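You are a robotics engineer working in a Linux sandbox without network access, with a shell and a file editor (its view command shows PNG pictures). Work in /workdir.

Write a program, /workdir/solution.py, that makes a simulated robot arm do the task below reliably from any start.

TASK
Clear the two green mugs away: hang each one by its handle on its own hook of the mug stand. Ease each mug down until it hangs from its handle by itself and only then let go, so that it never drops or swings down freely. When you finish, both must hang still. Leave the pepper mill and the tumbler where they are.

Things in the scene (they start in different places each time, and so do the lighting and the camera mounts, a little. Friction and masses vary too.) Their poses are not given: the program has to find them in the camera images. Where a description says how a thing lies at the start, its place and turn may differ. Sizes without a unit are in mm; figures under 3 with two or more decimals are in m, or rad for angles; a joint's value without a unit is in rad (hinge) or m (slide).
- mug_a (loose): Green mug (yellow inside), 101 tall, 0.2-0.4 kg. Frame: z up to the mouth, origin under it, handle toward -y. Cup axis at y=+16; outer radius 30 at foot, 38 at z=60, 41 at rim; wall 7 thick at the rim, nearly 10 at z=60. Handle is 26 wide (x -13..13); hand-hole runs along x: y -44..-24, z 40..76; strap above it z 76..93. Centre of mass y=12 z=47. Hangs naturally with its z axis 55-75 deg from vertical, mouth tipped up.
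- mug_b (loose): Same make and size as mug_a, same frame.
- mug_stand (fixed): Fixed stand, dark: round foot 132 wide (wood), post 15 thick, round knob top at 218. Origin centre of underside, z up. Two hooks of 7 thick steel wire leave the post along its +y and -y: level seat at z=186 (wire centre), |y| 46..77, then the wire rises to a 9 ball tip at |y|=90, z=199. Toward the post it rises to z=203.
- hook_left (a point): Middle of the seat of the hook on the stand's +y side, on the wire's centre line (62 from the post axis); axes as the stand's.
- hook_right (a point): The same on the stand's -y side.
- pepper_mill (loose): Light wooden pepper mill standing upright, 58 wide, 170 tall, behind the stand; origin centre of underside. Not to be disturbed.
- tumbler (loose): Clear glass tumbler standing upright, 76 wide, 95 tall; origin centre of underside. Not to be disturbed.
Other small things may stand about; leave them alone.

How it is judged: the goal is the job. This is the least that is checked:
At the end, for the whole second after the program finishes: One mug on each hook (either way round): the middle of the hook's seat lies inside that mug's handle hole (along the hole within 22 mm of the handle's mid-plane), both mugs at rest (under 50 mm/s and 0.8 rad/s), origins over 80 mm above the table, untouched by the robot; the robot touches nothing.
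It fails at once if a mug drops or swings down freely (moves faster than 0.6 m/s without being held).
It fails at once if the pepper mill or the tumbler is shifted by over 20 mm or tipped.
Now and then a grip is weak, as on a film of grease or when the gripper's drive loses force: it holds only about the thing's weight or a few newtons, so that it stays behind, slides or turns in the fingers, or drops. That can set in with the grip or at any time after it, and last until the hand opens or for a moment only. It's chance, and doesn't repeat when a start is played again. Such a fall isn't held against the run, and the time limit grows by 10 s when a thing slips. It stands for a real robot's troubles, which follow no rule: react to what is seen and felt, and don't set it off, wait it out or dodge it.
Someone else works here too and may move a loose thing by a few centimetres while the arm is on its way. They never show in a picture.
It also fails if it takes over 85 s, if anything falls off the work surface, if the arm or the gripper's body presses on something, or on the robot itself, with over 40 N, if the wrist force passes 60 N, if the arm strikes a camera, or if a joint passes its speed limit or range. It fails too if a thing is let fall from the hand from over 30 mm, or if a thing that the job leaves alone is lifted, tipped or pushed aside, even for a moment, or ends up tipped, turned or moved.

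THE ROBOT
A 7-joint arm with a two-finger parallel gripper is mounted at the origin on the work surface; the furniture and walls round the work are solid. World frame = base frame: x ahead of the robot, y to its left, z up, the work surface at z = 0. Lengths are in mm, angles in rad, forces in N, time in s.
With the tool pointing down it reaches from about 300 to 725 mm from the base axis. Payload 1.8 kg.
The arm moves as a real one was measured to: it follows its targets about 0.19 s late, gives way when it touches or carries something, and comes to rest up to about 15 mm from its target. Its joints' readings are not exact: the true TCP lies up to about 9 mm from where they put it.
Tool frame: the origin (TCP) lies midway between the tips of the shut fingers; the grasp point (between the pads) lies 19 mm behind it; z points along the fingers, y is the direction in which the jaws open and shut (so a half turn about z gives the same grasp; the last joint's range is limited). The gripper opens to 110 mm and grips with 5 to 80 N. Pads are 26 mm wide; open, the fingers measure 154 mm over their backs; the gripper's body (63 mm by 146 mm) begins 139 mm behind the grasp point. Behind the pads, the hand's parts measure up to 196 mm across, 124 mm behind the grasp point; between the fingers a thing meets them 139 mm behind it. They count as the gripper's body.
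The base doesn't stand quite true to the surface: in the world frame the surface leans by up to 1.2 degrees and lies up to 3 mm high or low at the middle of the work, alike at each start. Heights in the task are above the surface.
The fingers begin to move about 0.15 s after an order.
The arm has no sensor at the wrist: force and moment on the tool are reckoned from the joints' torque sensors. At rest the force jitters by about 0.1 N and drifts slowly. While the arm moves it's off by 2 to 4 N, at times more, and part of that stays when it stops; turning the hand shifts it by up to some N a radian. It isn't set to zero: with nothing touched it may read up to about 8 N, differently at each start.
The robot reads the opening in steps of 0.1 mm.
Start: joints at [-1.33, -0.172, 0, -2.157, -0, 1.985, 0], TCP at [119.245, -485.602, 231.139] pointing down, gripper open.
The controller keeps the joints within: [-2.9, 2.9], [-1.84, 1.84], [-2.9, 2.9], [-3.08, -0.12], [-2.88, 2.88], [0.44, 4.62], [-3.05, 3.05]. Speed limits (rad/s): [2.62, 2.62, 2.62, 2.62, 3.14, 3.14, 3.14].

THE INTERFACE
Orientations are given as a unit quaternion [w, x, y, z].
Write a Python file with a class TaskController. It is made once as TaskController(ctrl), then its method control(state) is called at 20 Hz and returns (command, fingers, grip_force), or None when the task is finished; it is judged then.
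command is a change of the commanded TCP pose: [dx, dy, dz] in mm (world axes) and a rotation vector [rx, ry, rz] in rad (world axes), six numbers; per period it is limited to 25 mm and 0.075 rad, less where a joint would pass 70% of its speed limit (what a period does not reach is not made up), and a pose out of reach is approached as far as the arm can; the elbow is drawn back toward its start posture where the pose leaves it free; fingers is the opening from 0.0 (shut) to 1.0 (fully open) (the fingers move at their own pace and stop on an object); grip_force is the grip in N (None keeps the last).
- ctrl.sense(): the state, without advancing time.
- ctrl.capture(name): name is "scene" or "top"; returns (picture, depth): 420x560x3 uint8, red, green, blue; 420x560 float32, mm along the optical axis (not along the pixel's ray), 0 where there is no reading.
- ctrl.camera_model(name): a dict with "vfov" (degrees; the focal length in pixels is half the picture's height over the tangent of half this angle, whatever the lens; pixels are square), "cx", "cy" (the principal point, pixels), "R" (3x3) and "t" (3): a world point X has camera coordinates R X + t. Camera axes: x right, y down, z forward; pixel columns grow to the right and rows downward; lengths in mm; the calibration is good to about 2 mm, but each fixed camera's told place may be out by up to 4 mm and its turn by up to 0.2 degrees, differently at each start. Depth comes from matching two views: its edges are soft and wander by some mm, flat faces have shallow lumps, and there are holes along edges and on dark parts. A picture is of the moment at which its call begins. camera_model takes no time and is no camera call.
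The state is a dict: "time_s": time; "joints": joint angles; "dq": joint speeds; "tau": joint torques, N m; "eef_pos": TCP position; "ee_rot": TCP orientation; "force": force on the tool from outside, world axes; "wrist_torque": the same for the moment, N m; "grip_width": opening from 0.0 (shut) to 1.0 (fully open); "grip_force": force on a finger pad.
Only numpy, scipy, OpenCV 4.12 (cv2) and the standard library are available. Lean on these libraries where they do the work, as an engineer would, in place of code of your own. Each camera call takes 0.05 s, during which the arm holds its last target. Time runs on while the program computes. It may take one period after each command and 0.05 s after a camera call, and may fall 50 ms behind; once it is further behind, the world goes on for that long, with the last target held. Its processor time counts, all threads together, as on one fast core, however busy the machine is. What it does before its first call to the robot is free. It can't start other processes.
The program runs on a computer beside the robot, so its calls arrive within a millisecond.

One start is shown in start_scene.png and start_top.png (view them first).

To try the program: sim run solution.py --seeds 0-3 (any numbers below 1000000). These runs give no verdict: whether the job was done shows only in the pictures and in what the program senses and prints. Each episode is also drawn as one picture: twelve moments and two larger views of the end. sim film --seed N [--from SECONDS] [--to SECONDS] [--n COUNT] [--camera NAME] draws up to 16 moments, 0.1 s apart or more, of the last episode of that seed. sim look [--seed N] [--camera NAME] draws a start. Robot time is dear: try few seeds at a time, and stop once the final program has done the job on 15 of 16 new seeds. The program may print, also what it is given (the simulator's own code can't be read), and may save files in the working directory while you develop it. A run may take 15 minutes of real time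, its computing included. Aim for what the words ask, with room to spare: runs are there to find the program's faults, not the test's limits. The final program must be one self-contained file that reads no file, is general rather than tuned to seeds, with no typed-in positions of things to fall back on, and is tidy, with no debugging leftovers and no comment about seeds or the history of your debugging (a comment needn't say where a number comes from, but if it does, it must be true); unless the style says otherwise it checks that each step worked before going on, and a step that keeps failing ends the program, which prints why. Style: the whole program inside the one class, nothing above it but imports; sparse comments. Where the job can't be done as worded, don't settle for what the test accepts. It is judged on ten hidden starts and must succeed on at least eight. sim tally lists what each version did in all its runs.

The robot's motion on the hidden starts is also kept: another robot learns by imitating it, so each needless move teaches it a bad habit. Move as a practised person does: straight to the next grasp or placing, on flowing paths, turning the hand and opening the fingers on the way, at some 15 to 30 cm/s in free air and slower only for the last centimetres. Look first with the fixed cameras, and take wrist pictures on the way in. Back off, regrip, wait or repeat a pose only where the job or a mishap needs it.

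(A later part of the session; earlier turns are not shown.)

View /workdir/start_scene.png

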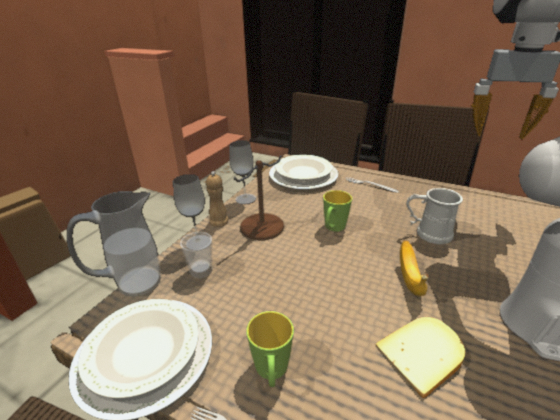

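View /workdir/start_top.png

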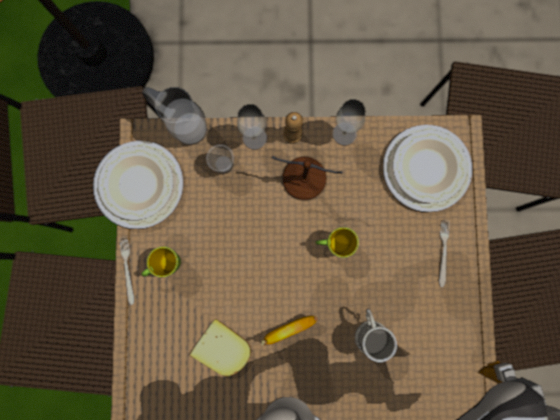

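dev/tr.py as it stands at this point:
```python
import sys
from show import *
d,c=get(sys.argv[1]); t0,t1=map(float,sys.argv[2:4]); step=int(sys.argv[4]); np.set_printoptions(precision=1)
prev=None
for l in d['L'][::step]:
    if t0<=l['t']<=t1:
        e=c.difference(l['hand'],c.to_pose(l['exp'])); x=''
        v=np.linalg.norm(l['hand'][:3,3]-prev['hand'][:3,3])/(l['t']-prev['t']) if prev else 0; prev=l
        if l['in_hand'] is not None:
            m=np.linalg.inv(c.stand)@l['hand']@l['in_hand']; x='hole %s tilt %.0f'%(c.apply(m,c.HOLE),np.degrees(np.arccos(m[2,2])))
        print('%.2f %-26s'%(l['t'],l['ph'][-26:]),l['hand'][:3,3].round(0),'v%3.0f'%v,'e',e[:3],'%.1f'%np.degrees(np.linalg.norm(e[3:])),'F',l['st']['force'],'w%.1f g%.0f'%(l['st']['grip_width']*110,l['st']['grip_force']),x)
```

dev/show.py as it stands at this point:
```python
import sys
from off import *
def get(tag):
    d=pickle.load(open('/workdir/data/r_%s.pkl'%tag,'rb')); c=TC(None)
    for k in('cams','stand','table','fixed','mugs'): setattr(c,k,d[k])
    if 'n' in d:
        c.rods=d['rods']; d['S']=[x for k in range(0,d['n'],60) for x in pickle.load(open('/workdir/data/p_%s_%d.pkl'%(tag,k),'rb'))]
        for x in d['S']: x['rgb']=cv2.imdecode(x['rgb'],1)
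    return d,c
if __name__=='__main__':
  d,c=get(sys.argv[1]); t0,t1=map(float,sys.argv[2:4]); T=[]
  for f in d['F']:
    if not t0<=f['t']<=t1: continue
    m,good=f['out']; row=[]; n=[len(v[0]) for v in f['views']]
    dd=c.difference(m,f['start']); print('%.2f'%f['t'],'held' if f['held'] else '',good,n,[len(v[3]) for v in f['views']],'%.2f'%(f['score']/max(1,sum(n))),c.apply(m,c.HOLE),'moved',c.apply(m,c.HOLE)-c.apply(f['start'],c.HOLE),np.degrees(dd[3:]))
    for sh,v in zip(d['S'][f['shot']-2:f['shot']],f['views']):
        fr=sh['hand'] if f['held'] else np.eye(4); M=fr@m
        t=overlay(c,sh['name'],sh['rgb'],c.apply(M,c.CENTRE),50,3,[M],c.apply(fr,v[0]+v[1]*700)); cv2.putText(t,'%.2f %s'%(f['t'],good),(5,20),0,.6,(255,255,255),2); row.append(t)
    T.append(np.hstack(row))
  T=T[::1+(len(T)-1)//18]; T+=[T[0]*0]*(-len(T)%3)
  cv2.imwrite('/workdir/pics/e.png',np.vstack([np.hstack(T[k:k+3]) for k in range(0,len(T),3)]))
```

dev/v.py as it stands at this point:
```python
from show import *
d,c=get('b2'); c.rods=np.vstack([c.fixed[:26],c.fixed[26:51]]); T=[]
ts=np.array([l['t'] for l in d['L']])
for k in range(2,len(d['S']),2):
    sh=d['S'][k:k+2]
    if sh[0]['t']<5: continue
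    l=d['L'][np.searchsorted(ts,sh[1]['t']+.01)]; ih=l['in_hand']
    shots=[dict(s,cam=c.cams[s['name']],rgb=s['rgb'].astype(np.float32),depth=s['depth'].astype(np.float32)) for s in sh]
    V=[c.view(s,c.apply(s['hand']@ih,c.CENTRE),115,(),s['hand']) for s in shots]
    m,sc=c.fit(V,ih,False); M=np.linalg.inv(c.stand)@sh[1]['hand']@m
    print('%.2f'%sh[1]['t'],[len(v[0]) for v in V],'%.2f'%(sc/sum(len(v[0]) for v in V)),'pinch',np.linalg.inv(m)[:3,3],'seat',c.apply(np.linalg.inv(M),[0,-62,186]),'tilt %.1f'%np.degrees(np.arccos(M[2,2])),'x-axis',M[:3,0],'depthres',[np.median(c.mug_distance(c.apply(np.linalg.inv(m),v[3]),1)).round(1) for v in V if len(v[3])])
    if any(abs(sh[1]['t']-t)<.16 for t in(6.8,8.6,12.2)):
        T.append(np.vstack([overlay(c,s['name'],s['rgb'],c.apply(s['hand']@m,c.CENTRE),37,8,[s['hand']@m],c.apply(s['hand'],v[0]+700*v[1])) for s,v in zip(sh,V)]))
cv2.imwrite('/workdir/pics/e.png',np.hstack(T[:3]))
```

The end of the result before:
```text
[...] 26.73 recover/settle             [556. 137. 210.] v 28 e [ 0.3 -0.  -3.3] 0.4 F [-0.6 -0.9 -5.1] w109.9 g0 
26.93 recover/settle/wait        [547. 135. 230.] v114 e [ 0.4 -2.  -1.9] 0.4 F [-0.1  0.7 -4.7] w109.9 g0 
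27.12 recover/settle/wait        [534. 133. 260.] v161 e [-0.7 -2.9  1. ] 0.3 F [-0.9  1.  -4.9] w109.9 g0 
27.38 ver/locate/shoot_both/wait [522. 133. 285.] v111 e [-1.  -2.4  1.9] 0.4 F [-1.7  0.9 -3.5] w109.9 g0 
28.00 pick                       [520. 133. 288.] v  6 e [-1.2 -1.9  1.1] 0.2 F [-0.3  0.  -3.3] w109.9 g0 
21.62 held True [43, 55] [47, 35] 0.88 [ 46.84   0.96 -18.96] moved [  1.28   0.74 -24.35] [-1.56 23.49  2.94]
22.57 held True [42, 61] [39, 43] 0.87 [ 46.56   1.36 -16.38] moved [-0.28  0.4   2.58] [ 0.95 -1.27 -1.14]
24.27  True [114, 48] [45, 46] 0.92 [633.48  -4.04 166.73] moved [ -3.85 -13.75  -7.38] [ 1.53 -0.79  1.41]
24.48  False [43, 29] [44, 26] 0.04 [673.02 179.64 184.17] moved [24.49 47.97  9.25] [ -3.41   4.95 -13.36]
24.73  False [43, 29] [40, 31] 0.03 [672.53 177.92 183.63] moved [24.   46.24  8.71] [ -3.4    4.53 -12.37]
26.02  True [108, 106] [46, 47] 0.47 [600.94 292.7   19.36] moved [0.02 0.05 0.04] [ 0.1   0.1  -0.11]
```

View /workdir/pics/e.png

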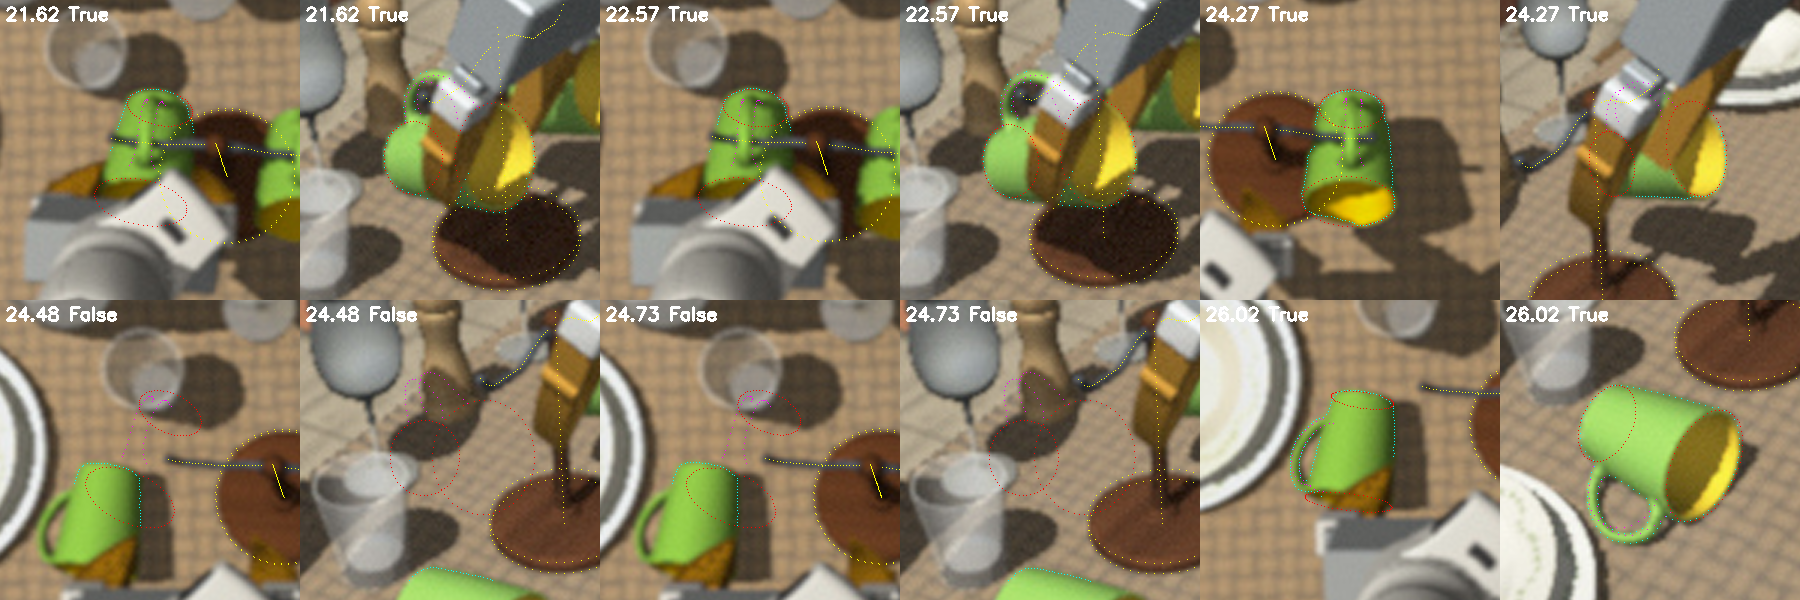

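```bash
cd /workdir; sim film --seed 2 --from 22.7 --to 24.2 --n 16 --camera top; sim film --seed 2 --from 22.7 --to 24.2 --n 16 --camera scene; python3 dev/tr.py 629_72 22.6 24 1
```

```text
picture: /workdir/pics/part_1_2.png
picture: /workdir/pics/part_2_2.png
22.62 hang/let_go/wait           [612. 135. 141.] v  0 e [ 0.1  0.8 -0.3] 0.0 F [-3.  -0.4 -6.1] w78.7 g5 hole [ 10.4  63.2 176.2] tilt 65
22.68 hang/let_go/wait           [612. 135. 141.] v  0 e [ 0.1  0.8 -0.3] 0.0 F [-3.  -0.5 -6.1] w78.7 g5 hole [ 10.4  63.2 176.2] tilt 65
22.73 hang/let_go                [612. 135. 141.] v  1 e [ 0.1  0.8 -0.3] 0.0 F [-3.1 -0.3 -5.9] w78.7 g5 
22.77 hang/let_go                [612. 135. 141.] v  0 e [ 0.1  0.8 -0.3] 0.1 F [-3.  -0.6 -5.8] w78.7 g5 
22.82 hang/let_go                [612. 135. 141.] v  1 e [ 0.1  0.8 -0.3] 0.1 F [-2.9 -0.4 -6. ] w78.7 g5 
22.88 hang/let_go                [612. 135. 141.] v  1 e [ 0.1  0.8 -0.3] 0.1 F [-3.1 -0.3 -6. ] w78.7 g5 
22.93 hang/let_go                [612. 135. 141.] v  0 e [ 0.1  0.8 -0.3] 0.1 F [-3.  -0.3 -6. ] w79.1 g3 
22.98 hang/let_go                [613. 135. 141.] v  2 e [ 0.2  0.8 -0.2] 0.1 F [-2.5 -0.2 -5.5] w79.8 g1 
23.02 hang/let_go                [614. 136. 142.] v 27 e [1.2 1.  0.7] 0.2 F [-0.8  0.3 -4. ] w81.1 g0 
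23.07 hang/let_go/wait           [615. 136. 144.] v 47 e [2.9 1.2 2.3] 0.6 F [-1.5 -0.1 -3.1] w83.4 g0 
23.12 hang/let_go/wait           [616. 136. 145.] v 38 e [4.  1.1 3.8] 0.8 F [-2.1 -0.  -3.2] w86.8 g0 
23.18 hang/let_go/wait           [617. 135. 147.] v 27 e [0. 0. 0.] 0.0 F [-1.9  0.4 -3.4] w90.6 g0 
23.23 hang/let_go/wait           [617. 135. 147.] v 19 e [ 0.3 -0.3  0.8] 0.1 F [-1.8  0.6 -3.5] w94.5 g0 
23.27 hang/let_go/wait           [618. 135. 148.] v 14 e [ 0.6 -0.6  1.4] 0.1 F [-1.8  0.9 -3.3] w96.0 g0 
23.32 hang/let_go/wait           [618. 135. 148.] v 10 e [ 0.9 -0.6  1.7] 0.2 F [-2.   0.9 -3.7] w96.4 g0 
23.38 hang/let_go/wait           [618. 135. 149.] v  8 e [ 1.3 -0.4  1.7] 0.2 F [-2.   1.2 -3.4] w96.6 g0 
23.43 hang/let_go/wait           [618. 135. 149.] v 14 e [2.  0.  1.5] 0.3 F [-2.1  0.3 -3.4] w96.7 g0 
23.48 hang/let_go/wait           [618. 136. 150.] v 22 e [3.1 0.7 1.2] 0.3 F [-1.5 -0.5 -3.5] w96.7 g0 
23.52 hang/let_go/wait           [617. 137. 151.] v 33 e [4.3 1.4 0.9] 0.4 F [-1.4  0.1 -3.4] w96.7 g0 
23.57 hang/let_go/wait           [616. 137. 153.] v 48 e [5.2 1.9 0.2] 0.5 F [-0.6  0.6 -4. ] w96.7 g0 
23.62 hang/let_go/wait           [613. 138. 156.] v 71 e [ 5.6  2.1 -0.5] 0.4 F [ 0.3  1.5 -5.3] w96.7 g0 
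23.68 confirm/settle             [610. 138. 159.] v 97 e [ 5.8  2.2 -1. ] 0.4 F [ 0.1  1.  -4.2] w96.7 g0 
23.73 confirm/settle/wait        [605. 138. 163.] v122 e [ 5.9  2.3 -1. ] 0.4 F [-0.2 -0.6 -4.7] w96.7 g0 
23.77 confirm/settle/wait        [601. 138. 169.] v144 e [ 6.   2.4 -0.5] 0.4 F [-1.1 -0.  -3.9] w96.7 g0 
23.82 confirm/settle/wait        [596. 139. 175.] v160 e [6.1 2.6 0.5] 0.4 F [ 0.6  0.4 -2.3] w96.7 g0 
23.88 confirm/settle/wait        [590. 139. 181.] v168 e [5.9 2.9 1.7] 0.4 F [ 0.   0.4 -2.1] w96.7 g0 
23.93 confirm/settle/wait        [585. 139. 188.] v166 e [5.5 2.9 2.9] 0.4 F [ 0.   1.8 -4.3] w96.7 g0 
23.98 confirm/settle/wait        [580. 139. 193.] v155 e [4.9 2.7 3.8] 0.4 F [-0.6  1.3 -4. ] w96.7 g0
```

View /workdir/pics/part_1_2.png

View /workdir/pics/part_2_2.png

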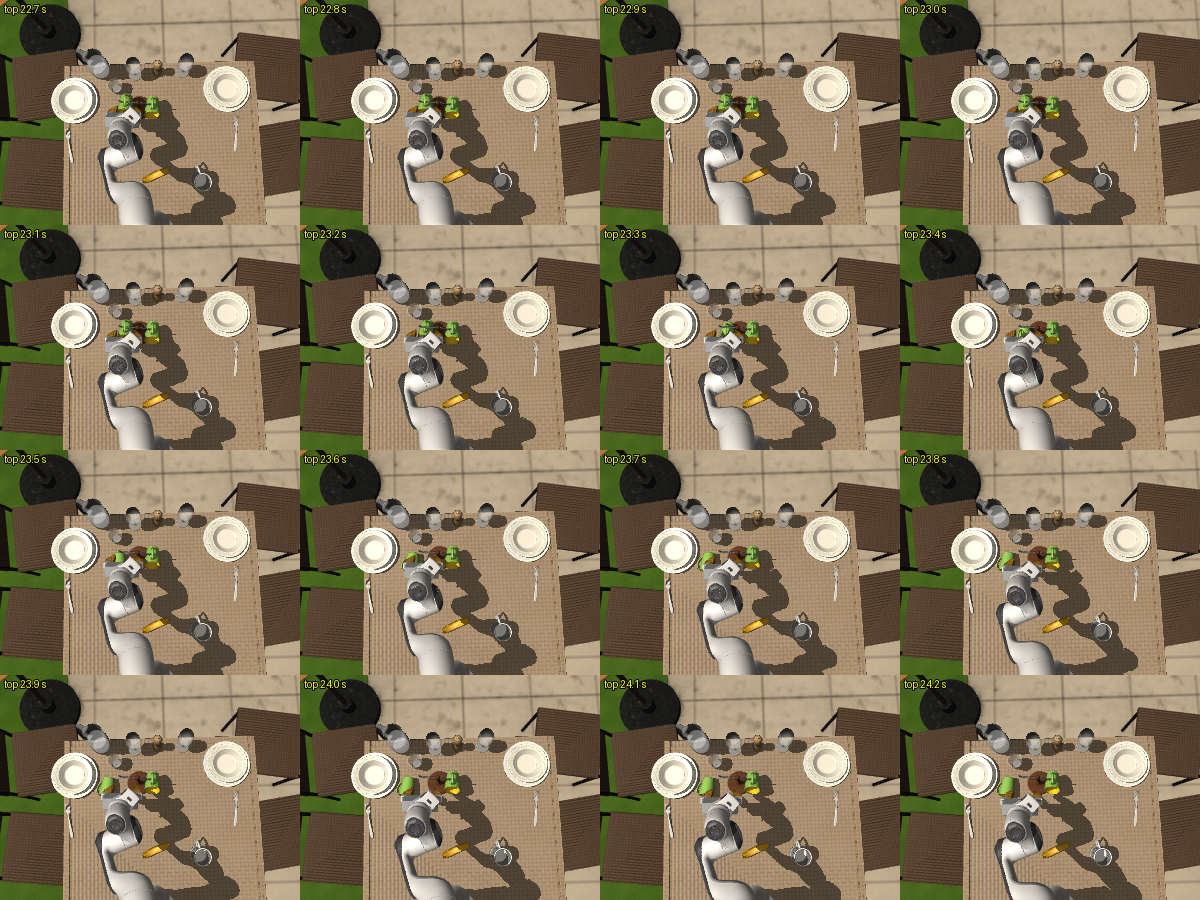

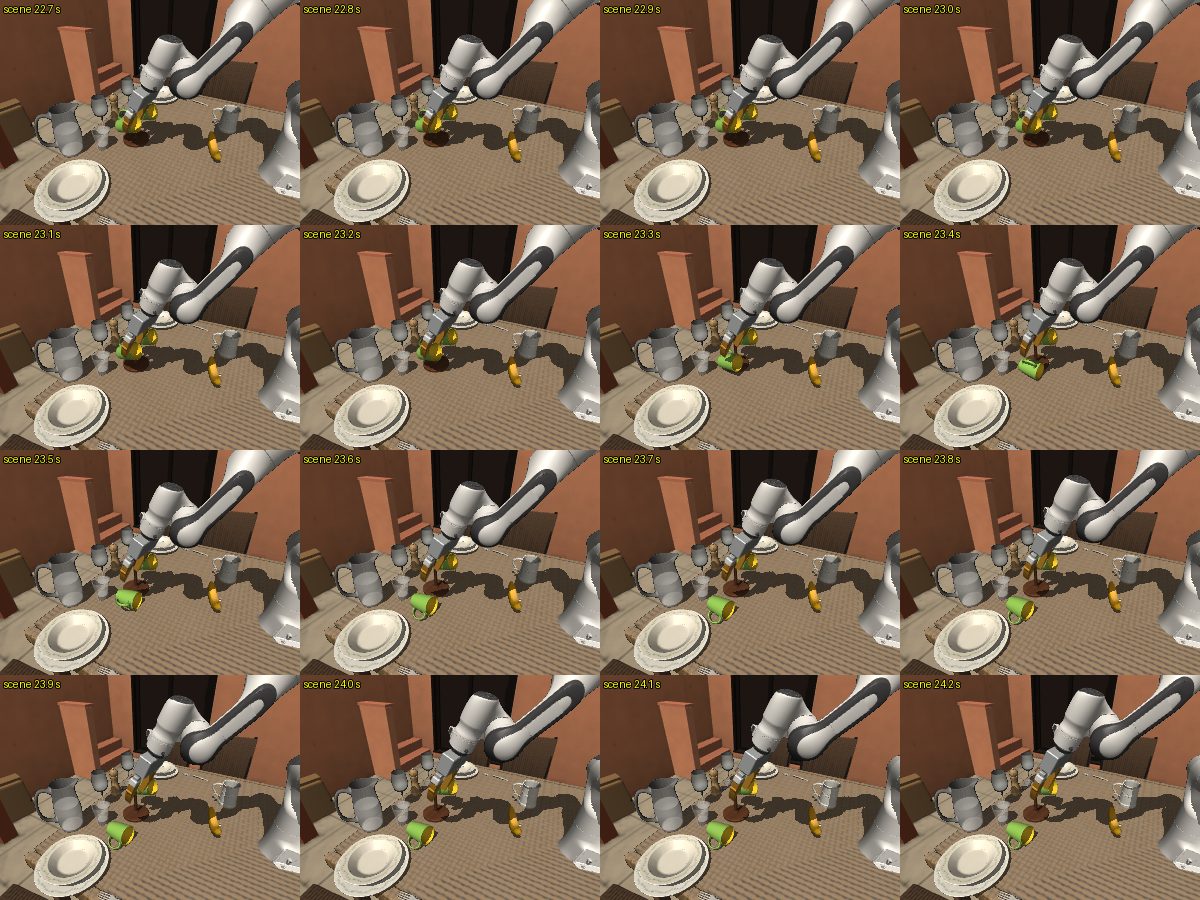

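```bash
cd /workdir; cp data/r_629_72.pkl data/keep_c2.pkl; cat > dev/zoom.py <<'E'
from show import *
d,c=get(sys.argv[1]); side=int(sys.argv[2]); T=[]
for t in map(float,sys.argv[3:]):
    k=int(np.argmin([abs(s['t']-t) for s in d['S']]))//2*2; col=[]
    for s in sorted(d['S'][k:k+2],key=lambda s:s['name']):
        u=c.project(c.cams[s['name']],c.apply(c.stand,[0,side*62,170]))
        im=cv2.resize(cv2.getRectSubPix(s['rgb'][...,::-1].copy(),(56,56),tuple(u)),None,fx=8,fy=8,interpolation=cv2.INTER_LANCZOS4); cv2.putText(im,'%.2f'%s['t'],(5,20),0,.7,(255,255,255),2); col.append(im)
    T.append(np.vstack(col))
cv2.imwrite(sys.argv[0].replace('zoom.py','../pics/z%d.png'%side),np.hstack(T))
for f in d['F']:
    if f['held']: M=np.linalg.inv(c.stand)@d['S'][f['shot']-1]['hand']@f['out'][0]
    else: M=np.linalg.inv(c.stand)@f['out'][0]
    s=c.apply(np.linalg.inv(M),[0,62*side,186])
    if np.linalg.norm(s-c.HOLE)<30 and f['t']<40: print('%.2f'%f['t'],f['held'],f['out'][1],s,'tilt %.1f'%np.degrees(np.arccos(M[2,2])),M[:3,0])
E
python3 dev/zoom.py 629_72 1 18.6 20.3 21.6 22.5; python3 dev/zoom.py 629_72 -1 8.9 11.5 24.2 30
```

View /workdir/pics/z1.png

View /workdir/pics/z-1.png

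```text
20.38 True True [  0.24 -42.78  71.61] tilt 43.0 [-0.    1.   -0.02]
21.62 True True [ -0.76 -37.44  73.31] tilt 66.3 [0.06 1.   0.01]
22.57 True True [ -0.9  -39.01  71.66] tilt 65.1 [-0.02  1.    0.01]
9.03 True True [  1.07 -39.55  69.29] tilt 42.9 [0.01 1.   0.  ]
10.43 True True [  8.43 -34.76  80.63] tilt 58.9 [0.09 0.99 0.1 ]
11.57 True True [ -2.8  -36.46  74.29] tilt 62.7 [-0.01  1.   -0.01]
24.27 False True [ 11.98 -43.92  74.14] tilt 63.3 [-0.03  1.    0.02]
28.00 False True [ 13.93 -44.51  72.34] tilt 65.5 [-0.02  1.    0.04]
```

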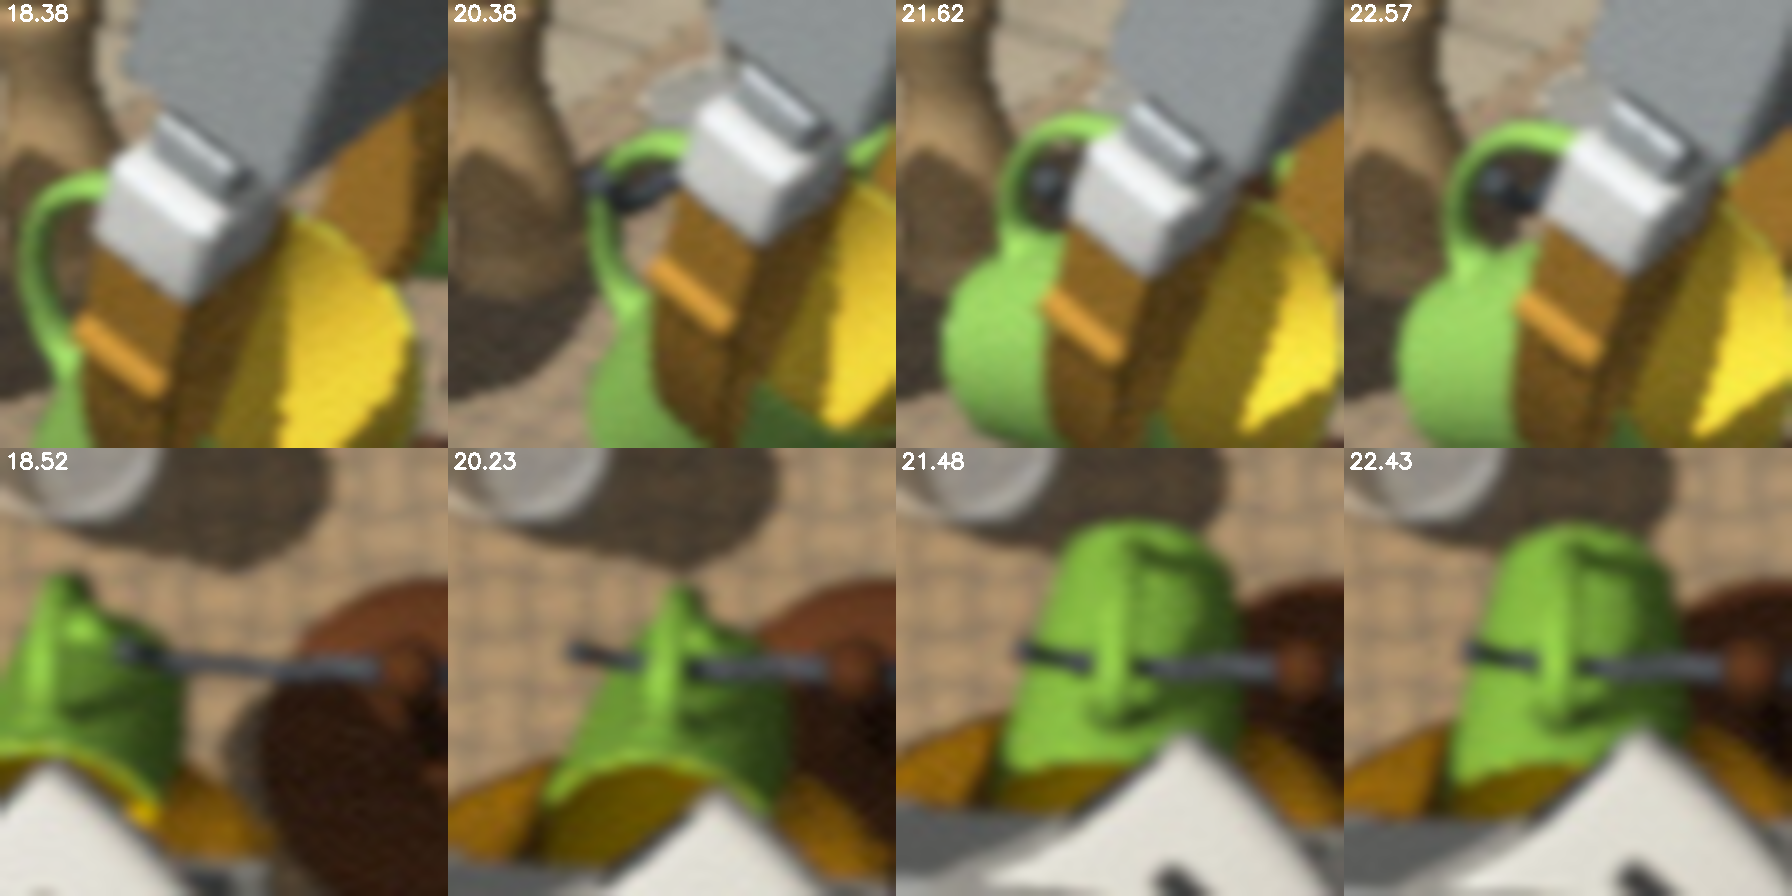

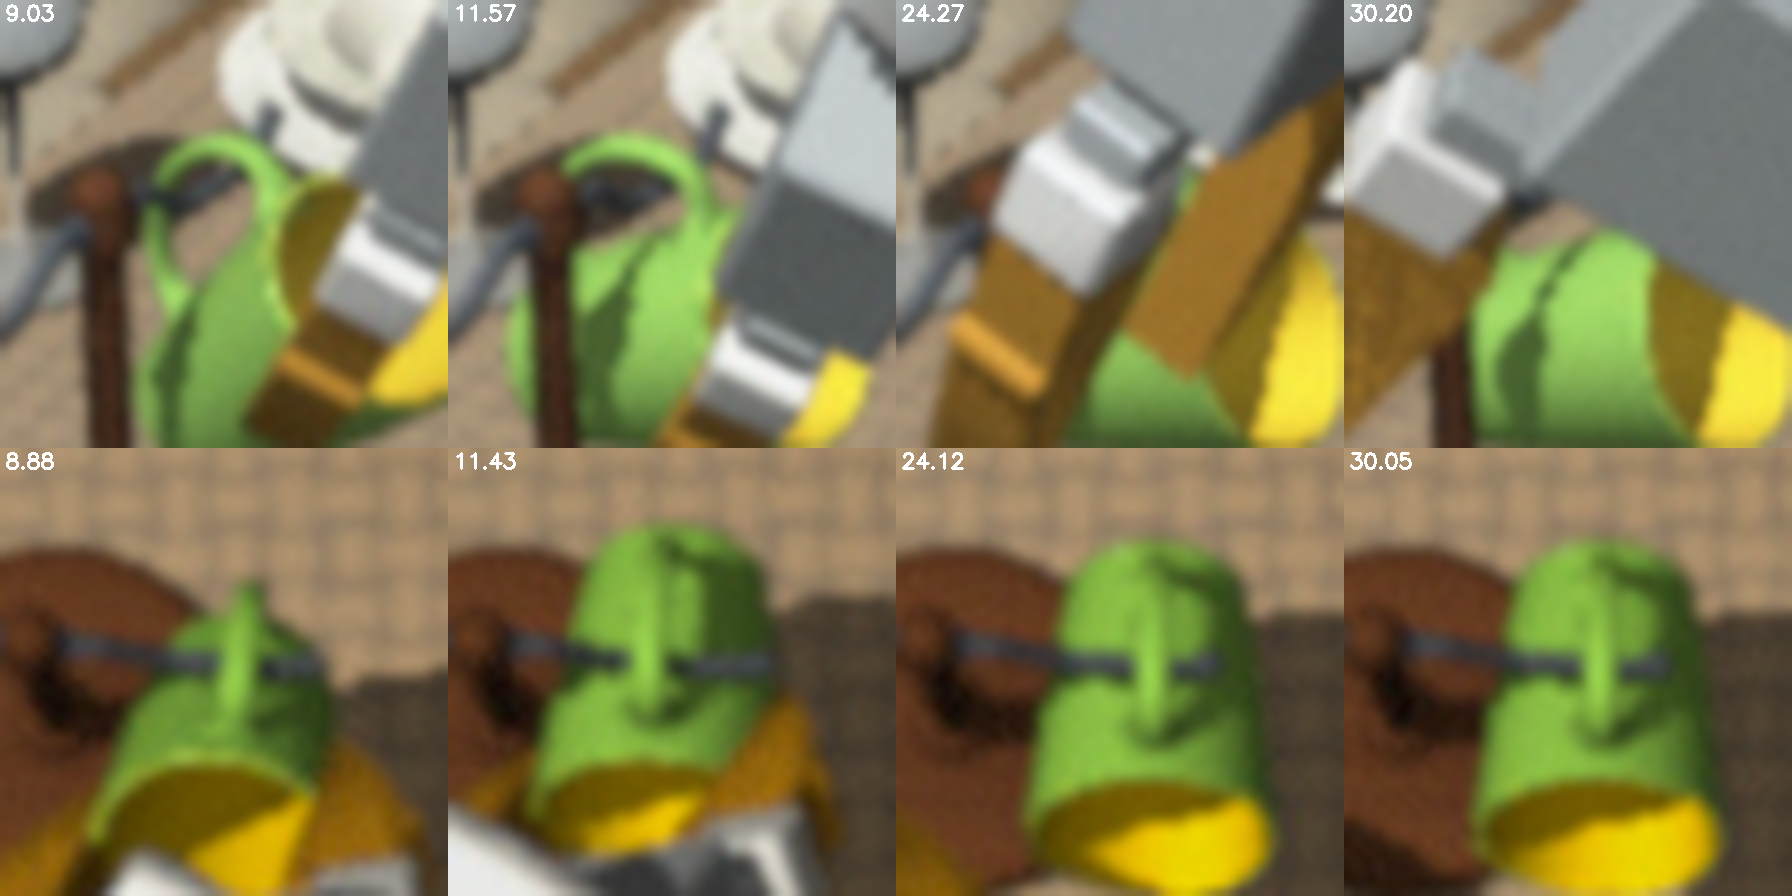

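```bash
cd /workdir; python3 dev/tr.py 629_72 28 42 6; cat > dev/v.py <<'E'
from show import *
d,c=get('629_72')
for l in d['L'][::5]:
    if 28<l['t']<43: print('%.2f'%l['t'],l['st']['joints'],abs(l['st']['dq']).max().round(1),l['aim'])
E
python3 dev/v.py
```

```text
28.00 pick                       [520. 133. 288.] v  0 e [-1.2 -1.9  1.1] 0.2 F [-0.3  0.  -3.3] w109.9 g0 
28.30 pick                       [523. 137. 285.] v 21 e [0.2 0.3 1.7] 0.5 F [-1.2 -0.3 -3.2] w109.9 g0 
28.60 pick                       [530. 147. 266.] v 74 e [ 2.1  1.1 -1. ] 0.4 F [-2.1  1.3 -3.1] w109.9 g0 
28.90 pick                       [536. 159. 246.] v 79 e [1.5 0.7 0.1] 0.4 F [-3.1  1.5 -3. ] w109.9 g0 
29.30 pick                       [542. 174. 219.] v 79 e [-0.2  1.2 -0.9] 1.1 F [-3.8  1.1 -3.8] w109.9 g0 
29.75 pick                       [548. 184. 200.] v 51 e [-0.4  0.2  0.3] 0.6 F [-2.  -0.  -4.2] w109.9 g0 
30.20 pick                       [553. 196. 180.] v 52 e [-1.1  0.3  1. ] 0.3 F [-2.5 -0.2 -4.9] w109.9 g0 
30.65 pick                       [558. 208. 159.] v 56 e [-2.7  0.9 -0.1] 0.8 F [-3.9 -1.1 -4. ] w109.9 g0 
31.10 pick                       [564. 220. 132.] v 67 e [-2.1  0.1 -0.9] 1.1 F [-1.8 -1.5 -4.4] w109.9 g0 
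31.55 pick                       [569. 233. 100.] v 78 e [-0.7 -0.5 -0.3] 0.4 F [-2.1 -1.6 -4.9] w109.9 g0 
31.90 pick/settle/wait           [571. 241.  71.] v 86 e [ 0.1 -0.9  0.8] 0.1 F [-3.2 -1.3 -4.2] w109.9 g0 
32.20 pick                       [571. 249.  45.] v 91 e [-1.1  1.  -2.2] 0.3 F [-3.3 -1.1 -4.8] w109.9 g0 
32.50 pick/wait                  [573. 251.  42.] v 11 e [ 0.5  1.3 -1.2] 0.3 F [-4.5 -1.9 -4.8] w86.0 g0 
32.80 put_down/settle            [573. 251.  43.] v  2 e [ 0.7  2.2 -2.1] 0.2 F [-5.1 -2.4 -4.9] w75.5 g60 hole [-49.9 215.7  12.2] tilt 85
33.10 put_down/settle            [568. 249.  45.] v 19 e [-3.6  2.1 -8.1] 0.7 F [ -4.   -0.6 -10.2] w75.5 g60 hole [-54.6 212.8  14.2] tilt 85
33.40 put_down/settle            [570. 236.  80.] v126 e [ 0.3 -1.2 -6.3] 1.0 F [ -2.5  -1.1 -11.2] w75.5 g60 hole [-52.3 200.9  49.6] tilt 84
33.70 put_down/settle            [551. 227. 112.] v127 e [ 1.6  2.8 -2.5] 0.7 F [-3.  -1.7 -6.9] w75.5 g60 hole [-73.4 191.6  80.6] tilt 76
34.00 put_down/settle            [540. 228. 113.] v 40 e [34.2 17.5 -6.2] 17.7 F [-2.1 -2.  -9. ] w75.5 g60 hole [-87.6 191.6  79.7] tilt 70
34.30 put_down/settle/wait       [539. 235. 122.] v 35 e [81.9 37.3  1.8] 38.8 F [-2.2  0.8 -9.3] w75.5 g60 hole [-90.3 198.1  87.7] tilt 66
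34.60 put_down/settle/wait       [505. 203. 120.] v155 e [89.9 18.1 -1.7] 45.6 F [-3.1 -0.7 -7.5] w75.5 g60 hole [-126.7  161.2   80.9] tilt 52
34.90 put_down/settle/wait       [474. 203. 143.] v128 e [75.4 22.5 20.6] 35.7 F [-2.4 -2.7 -7.1] w75.5 g60 hole [-166.4  160.4  104.5] tilt 34
35.20 put_down/settle/wait       [460. 197. 121.] v 89 e [59.8 16.  -0.8] 30.5 F [-4.1  0.5 -8.6] w75.5 g60 hole [-180.1  153.4   84.5] tilt 30
35.60 put_down                   [464. 193. 125.] v 17 e [63.4 11.8  2.5] 30.8 F [-3.3 -1.4 -8.6] w75.5 g60 hole [-173.8  149.7   88.2] tilt 27
35.90 put_down                   [462. 192. 122.] v  9 e [61.6 11.   2. ] 30.5 F [-1.6 -1.8 -7.4] w75.5 g60 hole [-175.5  148.9   86. ] tilt 27
36.20 put_down                   [461. 198. 108.] v 52 e [59.3 15.4 -0. ] 30.5 F [-3.4 -0.9 -7.2] w75.5 g60 hole [-178.5  153.6   70.2] tilt 29
36.50 put_down                   [461. 200.  94.] v 46 e [59.7 15.8 -0.7] 30.1 F [-4.2 -0.8 -6.7] w75.5 g60 hole [-177.9  154.1   55.3] tilt 30
36.80 put_down/let_go/wait       [463. 200.  91.] v 12 e [60.8 15.4 -0.1] 30.4 F [-3.7 -1.7 -3. ] w79.2 g5 hole [-176.5  153.7   51.8] tilt 30
37.10 put_down/let_go            [464. 199.  91.] v  5 e [62.  14.8  0.1] 30.5 F [-3.5 -1.  -3.3] w80.3 g1 
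37.40 put_down/let_go/wait       [466. 200.  92.] v  7 e [0.7 0.2 0. ] 0.1 F [-4.1 -0.3 -3.6] w96.5 g0 
37.70 put_down/let_go/wait       [512. 201.  86.] v154 e [ 48.7   1.7 -14.2] 18.0 F [-3.2 -2.1 -4.1] w97.2 g0 
38.00 put_down/settle/wait       [517. 211. 125.] v136 e [ 62.4  14.5 -11.5] 25.7 F [-3.6 -0.5 -4.5] w97.2 g0 
38.30 put_down/settle/wait       [510. 206. 167.] v143 e [63.  10.9 -0.3] 27.4 F [-3.2 -1.1 -4.5] w97.2 g0 
38.65 own/locate/shoot_both/wait [507. 206. 167.] v  7 e [61.1 10.8 -3.2] 27.2 F [-3.  -0.9 -4.4] w97.2 g0 
39.20 pick                       [505. 206. 167.] v  4 e [57.1 10.9 -1.9] 26.8 F [-2.9 -0.8 -5.2] w108.0 g0 
39.65 pick                       [522. 201. 174.] v 41 e [51.2  7.   1.7] 26.4 F [-4.5 -0.2 -4. ] w109.9 g0 
40.10 pick                       [562. 204. 175.] v 89 e [53.6 10.9 -1. ] 26.2 F [-4.4 -0.  -4.8] w109.9 g0 
40.55 pick                       [586. 204. 148.] v 80 e [60.7 12.6 -8. ] 26.2 F [-4.7  0.6 -5.1] w109.9 g0 
41.00 pick                       [591. 203. 143.] v 15 e [65.6 11.8 -0.3] 27.1 F [-3.4  1.  -5.1] w109.9 g0 
41.45 pick                       [587. 204. 146.] v  9 e [63.4 11.8  0.5] 26.8 F [-2.7 -0.1 -5.4] w109.9 g0 
41.90 pick                       [586. 203. 146.] v  3 e [62.7 10.8 -0.1] 26.9 F [-2.9 -0.4 -5.9] w109.9 g0 
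28.25 [ 0.27 -0.42  0.02 -2.48 -0.13  2.47  0.36] 0.5 [529.83 150.13 259.85   0.05  -0.49   0.5 ]
28.50 [ 0.29 -0.4   0.01 -2.51 -0.16  2.55  0.17] 0.9 [534.93 159.72 242.91   0.06  -0.53   0.84]
28.75 [ 0.33 -0.38 -0.03 -2.56 -0.23  2.66 -0.08] 1.0 [540.04 169.3  225.97   0.07  -0.57   1.17]
29.00 [ 0.36 -0.35 -0.05 -2.6  -0.32  2.77 -0.33] 1.0 [545.15 178.89 209.04   0.09  -0.6    1.51]
29.35 [ 0.37 -0.29 -0.07 -2.63 -0.46  2.9  -0.61] 0.5 [550.25 188.48 192.1    0.1   -0.64   1.84]
29.75 [ 0.33 -0.24 -0.05 -2.64 -0.64  3.   -0.75] 0.6 [555.36 198.07 175.16   0.11  -0.68   2.18]
30.10 [ 0.19 -0.17  0.06 -2.62 -0.99  3.08 -0.79] 1.1 [560.46 207.66 158.22   0.12  -0.72   2.51]
30.50 [ 0.09 -0.09  0.13 -2.53 -1.45  3.11 -0.64] 1.2 [565.28 217.57 139.13   0.13  -0.75   2.81]
30.85 [ 0.09 -0.01  0.15 -2.44 -1.89  3.09 -0.53] 0.8 [568.95 230.47 108.69   0.11  -0.78   2.85]
31.25 [ 0.13  0.06  0.18 -2.39 -2.09  3.01 -0.44] 0.3 [570.52 238.98  79.97   0.11  -0.78   2.85]
31.60 [ 0.14  0.14  0.22 -2.37 -2.22  2.91 -0.33] 0.3 [572.27 248.58  46.01   0.1   -0.8    2.86]
31.90 [ 0.15  0.21  0.25 -2.36 -2.3   2.84 -0.25] 0.3 [572.42 249.02  44.79   0.09  -0.81   2.85]
32.15 [ 0.15  0.27  0.28 -2.34 -2.34  2.77 -0.2 ] 0.2 [572.42 249.02  44.79   0.09  -0.81   2.85]
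32.40 [ 0.15  0.29  0.29 -2.34 -2.34  2.75 -0.2 ] 0.0 [572.42 249.02  44.79   0.09  -0.81   2.85]
32.65 [ 0.15  0.29  0.29 -2.34 -2.34  2.75 -0.2 ] 0.0 [572.42 249.02  44.79   0.09  -0.81   2.85]
32.90 [ 0.15  0.29  0.29 -2.34 -2.34  2.75 -0.2 ] 0.0 [570.93 239.14  80.94   0.1   -0.81   2.85]
33.15 [ 0.15  0.27  0.28 -2.35 -2.32  2.78 -0.22] 0.3 [567.7  229.19 115.47   0.1   -0.79   2.85]
33.40 [ 0.13  0.18  0.26 -2.37 -2.26  2.86 -0.3 ] 0.5 [528.64 217.96 117.04   0.2   -0.49   2.73]
33.65 [ 0.1   0.09  0.19 -2.4  -1.96  3.06 -0.59] 1.9 [489.58 206.72 118.6    0.29  -0.19   2.62]
33.90 [ 0.09  0.04  0.16 -2.49 -1.44  3.13 -1.09] 2.2 [450.52 195.49 120.16   0.39   0.12   2.51]
34.15 [ 0.17  0.02  0.13 -2.56 -0.89  3.13 -1.57] 2.2 [411.46 184.25 121.72   0.48   0.42   2.39]
34.40 [ 0.33 -0.03  0.04 -2.58 -0.34  3.04 -2.02] 2.2 [400.43 181.08 122.16   0.51   0.51   2.36]
34.65 [ 0.45 -0.08 -0.09 -2.49  0.13  2.64 -2.38] 2.0 [400.43 181.08 122.16   0.51   0.51   2.36]
34.90 [ 0.45 -0.05 -0.16 -2.33  0.3   2.31 -2.48] 0.3 [400.43 181.08 122.16   0.51   0.51   2.36]
35.15 [ 0.43 -0.02 -0.16 -2.35  0.39  2.3  -2.52] 0.2 [400.43 181.08 122.16   0.51   0.51   2.36]
35.45 [ 0.41 -0.03 -0.17 -2.37  0.39  2.31 -2.52] 0.1 [400.43 181.08 122.16   0.51   0.51   2.36]
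35.75 [ 0.41 -0.03 -0.16 -2.37  0.39  2.31 -2.52] 0.0 [401.53 183.44 106.37   0.44   0.5    2.39]
36.00 [ 0.41 -0.03 -0.14 -2.38  0.39  2.33 -2.52] 0.2 [401.8  184.1   96.7    0.42   0.49   2.4 ]
36.25 [ 0.41 -0.   -0.11 -2.38  0.35  2.37 -2.51] 0.1 [401.69 183.97  90.45   0.42   0.49   2.4 ]
36.50 [ 0.41  0.02 -0.1  -2.39  0.34  2.4  -2.5 ] 0.1 [401.58 183.85  84.21   0.42   0.49   2.4 ]
36.75 [ 0.4   0.02 -0.09 -2.39  0.34  2.41 -2.5 ] 0.0 [401.51 183.77  80.46   0.42   0.49   2.4 ]
37.00 [ 0.39  0.02 -0.09 -2.39  0.34  2.42 -2.5 ] 0.0 [401.51 183.77  80.46   0.42   0.49   2.4 ]
37.25 [ 0.39  0.02 -0.08 -2.39  0.34  2.42 -2.5 ] 0.0 [401.51 183.77  80.46   0.42   0.49   2.4 ]
37.50 [ 0.38  0.02 -0.06 -2.41  0.3   2.51 -2.49] 1.3 [455.75 197.3  130.31   0.22   0.03   2.55]
37.75 [ 0.39  0.02 -0.01 -2.52 -0.1   2.83 -2.17] 2.1 [446.48 195.12 169.16   0.22   0.03   2.55]
38.00 [ 0.4  -0.07 -0.   -2.55 -0.26  2.83 -2.03] 0.6 [446.48 195.12 169.16   0.22   0.03   2.55]
38.25 [ 0.4  -0.19 -0.   -2.57 -0.26  2.76 -2.04] 0.2 [446.48 195.12 169.16   0.22   0.03   2.55]
38.50 [ 0.41 -0.2  -0.   -2.58 -0.25  2.75 -2.05] 0.0 [446.48 195.12 169.16   0.22   0.03   2.55]
38.95 [ 0.41 -0.2  -0.   -2.58 -0.24  2.75 -2.05] 0.0 [459.51 194.68 171.03   0.12  -0.     2.47]
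39.35 [ 0.38 -0.2   0.04 -2.55 -0.3   2.69 -1.98] 0.5 [492.09 193.57 175.69  -0.12  -0.09   2.25]
39.70 [ 0.36 -0.07  0.17 -2.34 -0.6   2.4  -1.6 ] 1.1 [523.49 192.51 178.82  -0.35  -0.18   2.04]
40.10 [ 0.45  0.17  0.2  -2.06 -0.8   2.06 -1.28] 0.7 [525.01 190.9  143.97  -0.32  -0.13   1.99]
40.45 [ 0.54  0.37  0.15 -1.87 -0.87  1.91 -1.13] 0.2 [525.25 190.75 143.78  -0.31  -0.14   2.02]
40.85 [ 0.56  0.39  0.12 -1.86 -0.87  1.92 -1.11] 0.1 [523.86 192.22 145.5   -0.31  -0.14   2.02]
41.20 [ 0.58  0.39  0.09 -1.87 -0.87  1.94 -1.11] 0.1 [523.55 192.51 145.9   -0.31  -0.14   2.01]
41.60 [ 0.6   0.38  0.07 -1.87 -0.85  1.94 -1.11] 0.1 [523.34 192.7  146.2   -0.3   -0.14   2.03]
41.95 [ 0.63  0.38  0.04 -1.87 -0.84  1.95 -1.11] 0.1 [523.26 192.79 146.38  -0.3   -0.14   2.02]
42.35 [ 0.65  0.38  0.02 -1.88 -0.84  1.96 -1.11] 0.0 [522.94 192.95 146.7   -0.3   -0.14   2.01]
42.70 [ 0.67  0.38 -0.   -1.88 -0.82  1.96 -1.11] 0.1 [522.98 192.86 146.65  -0.3   -0.14   2.01]
```

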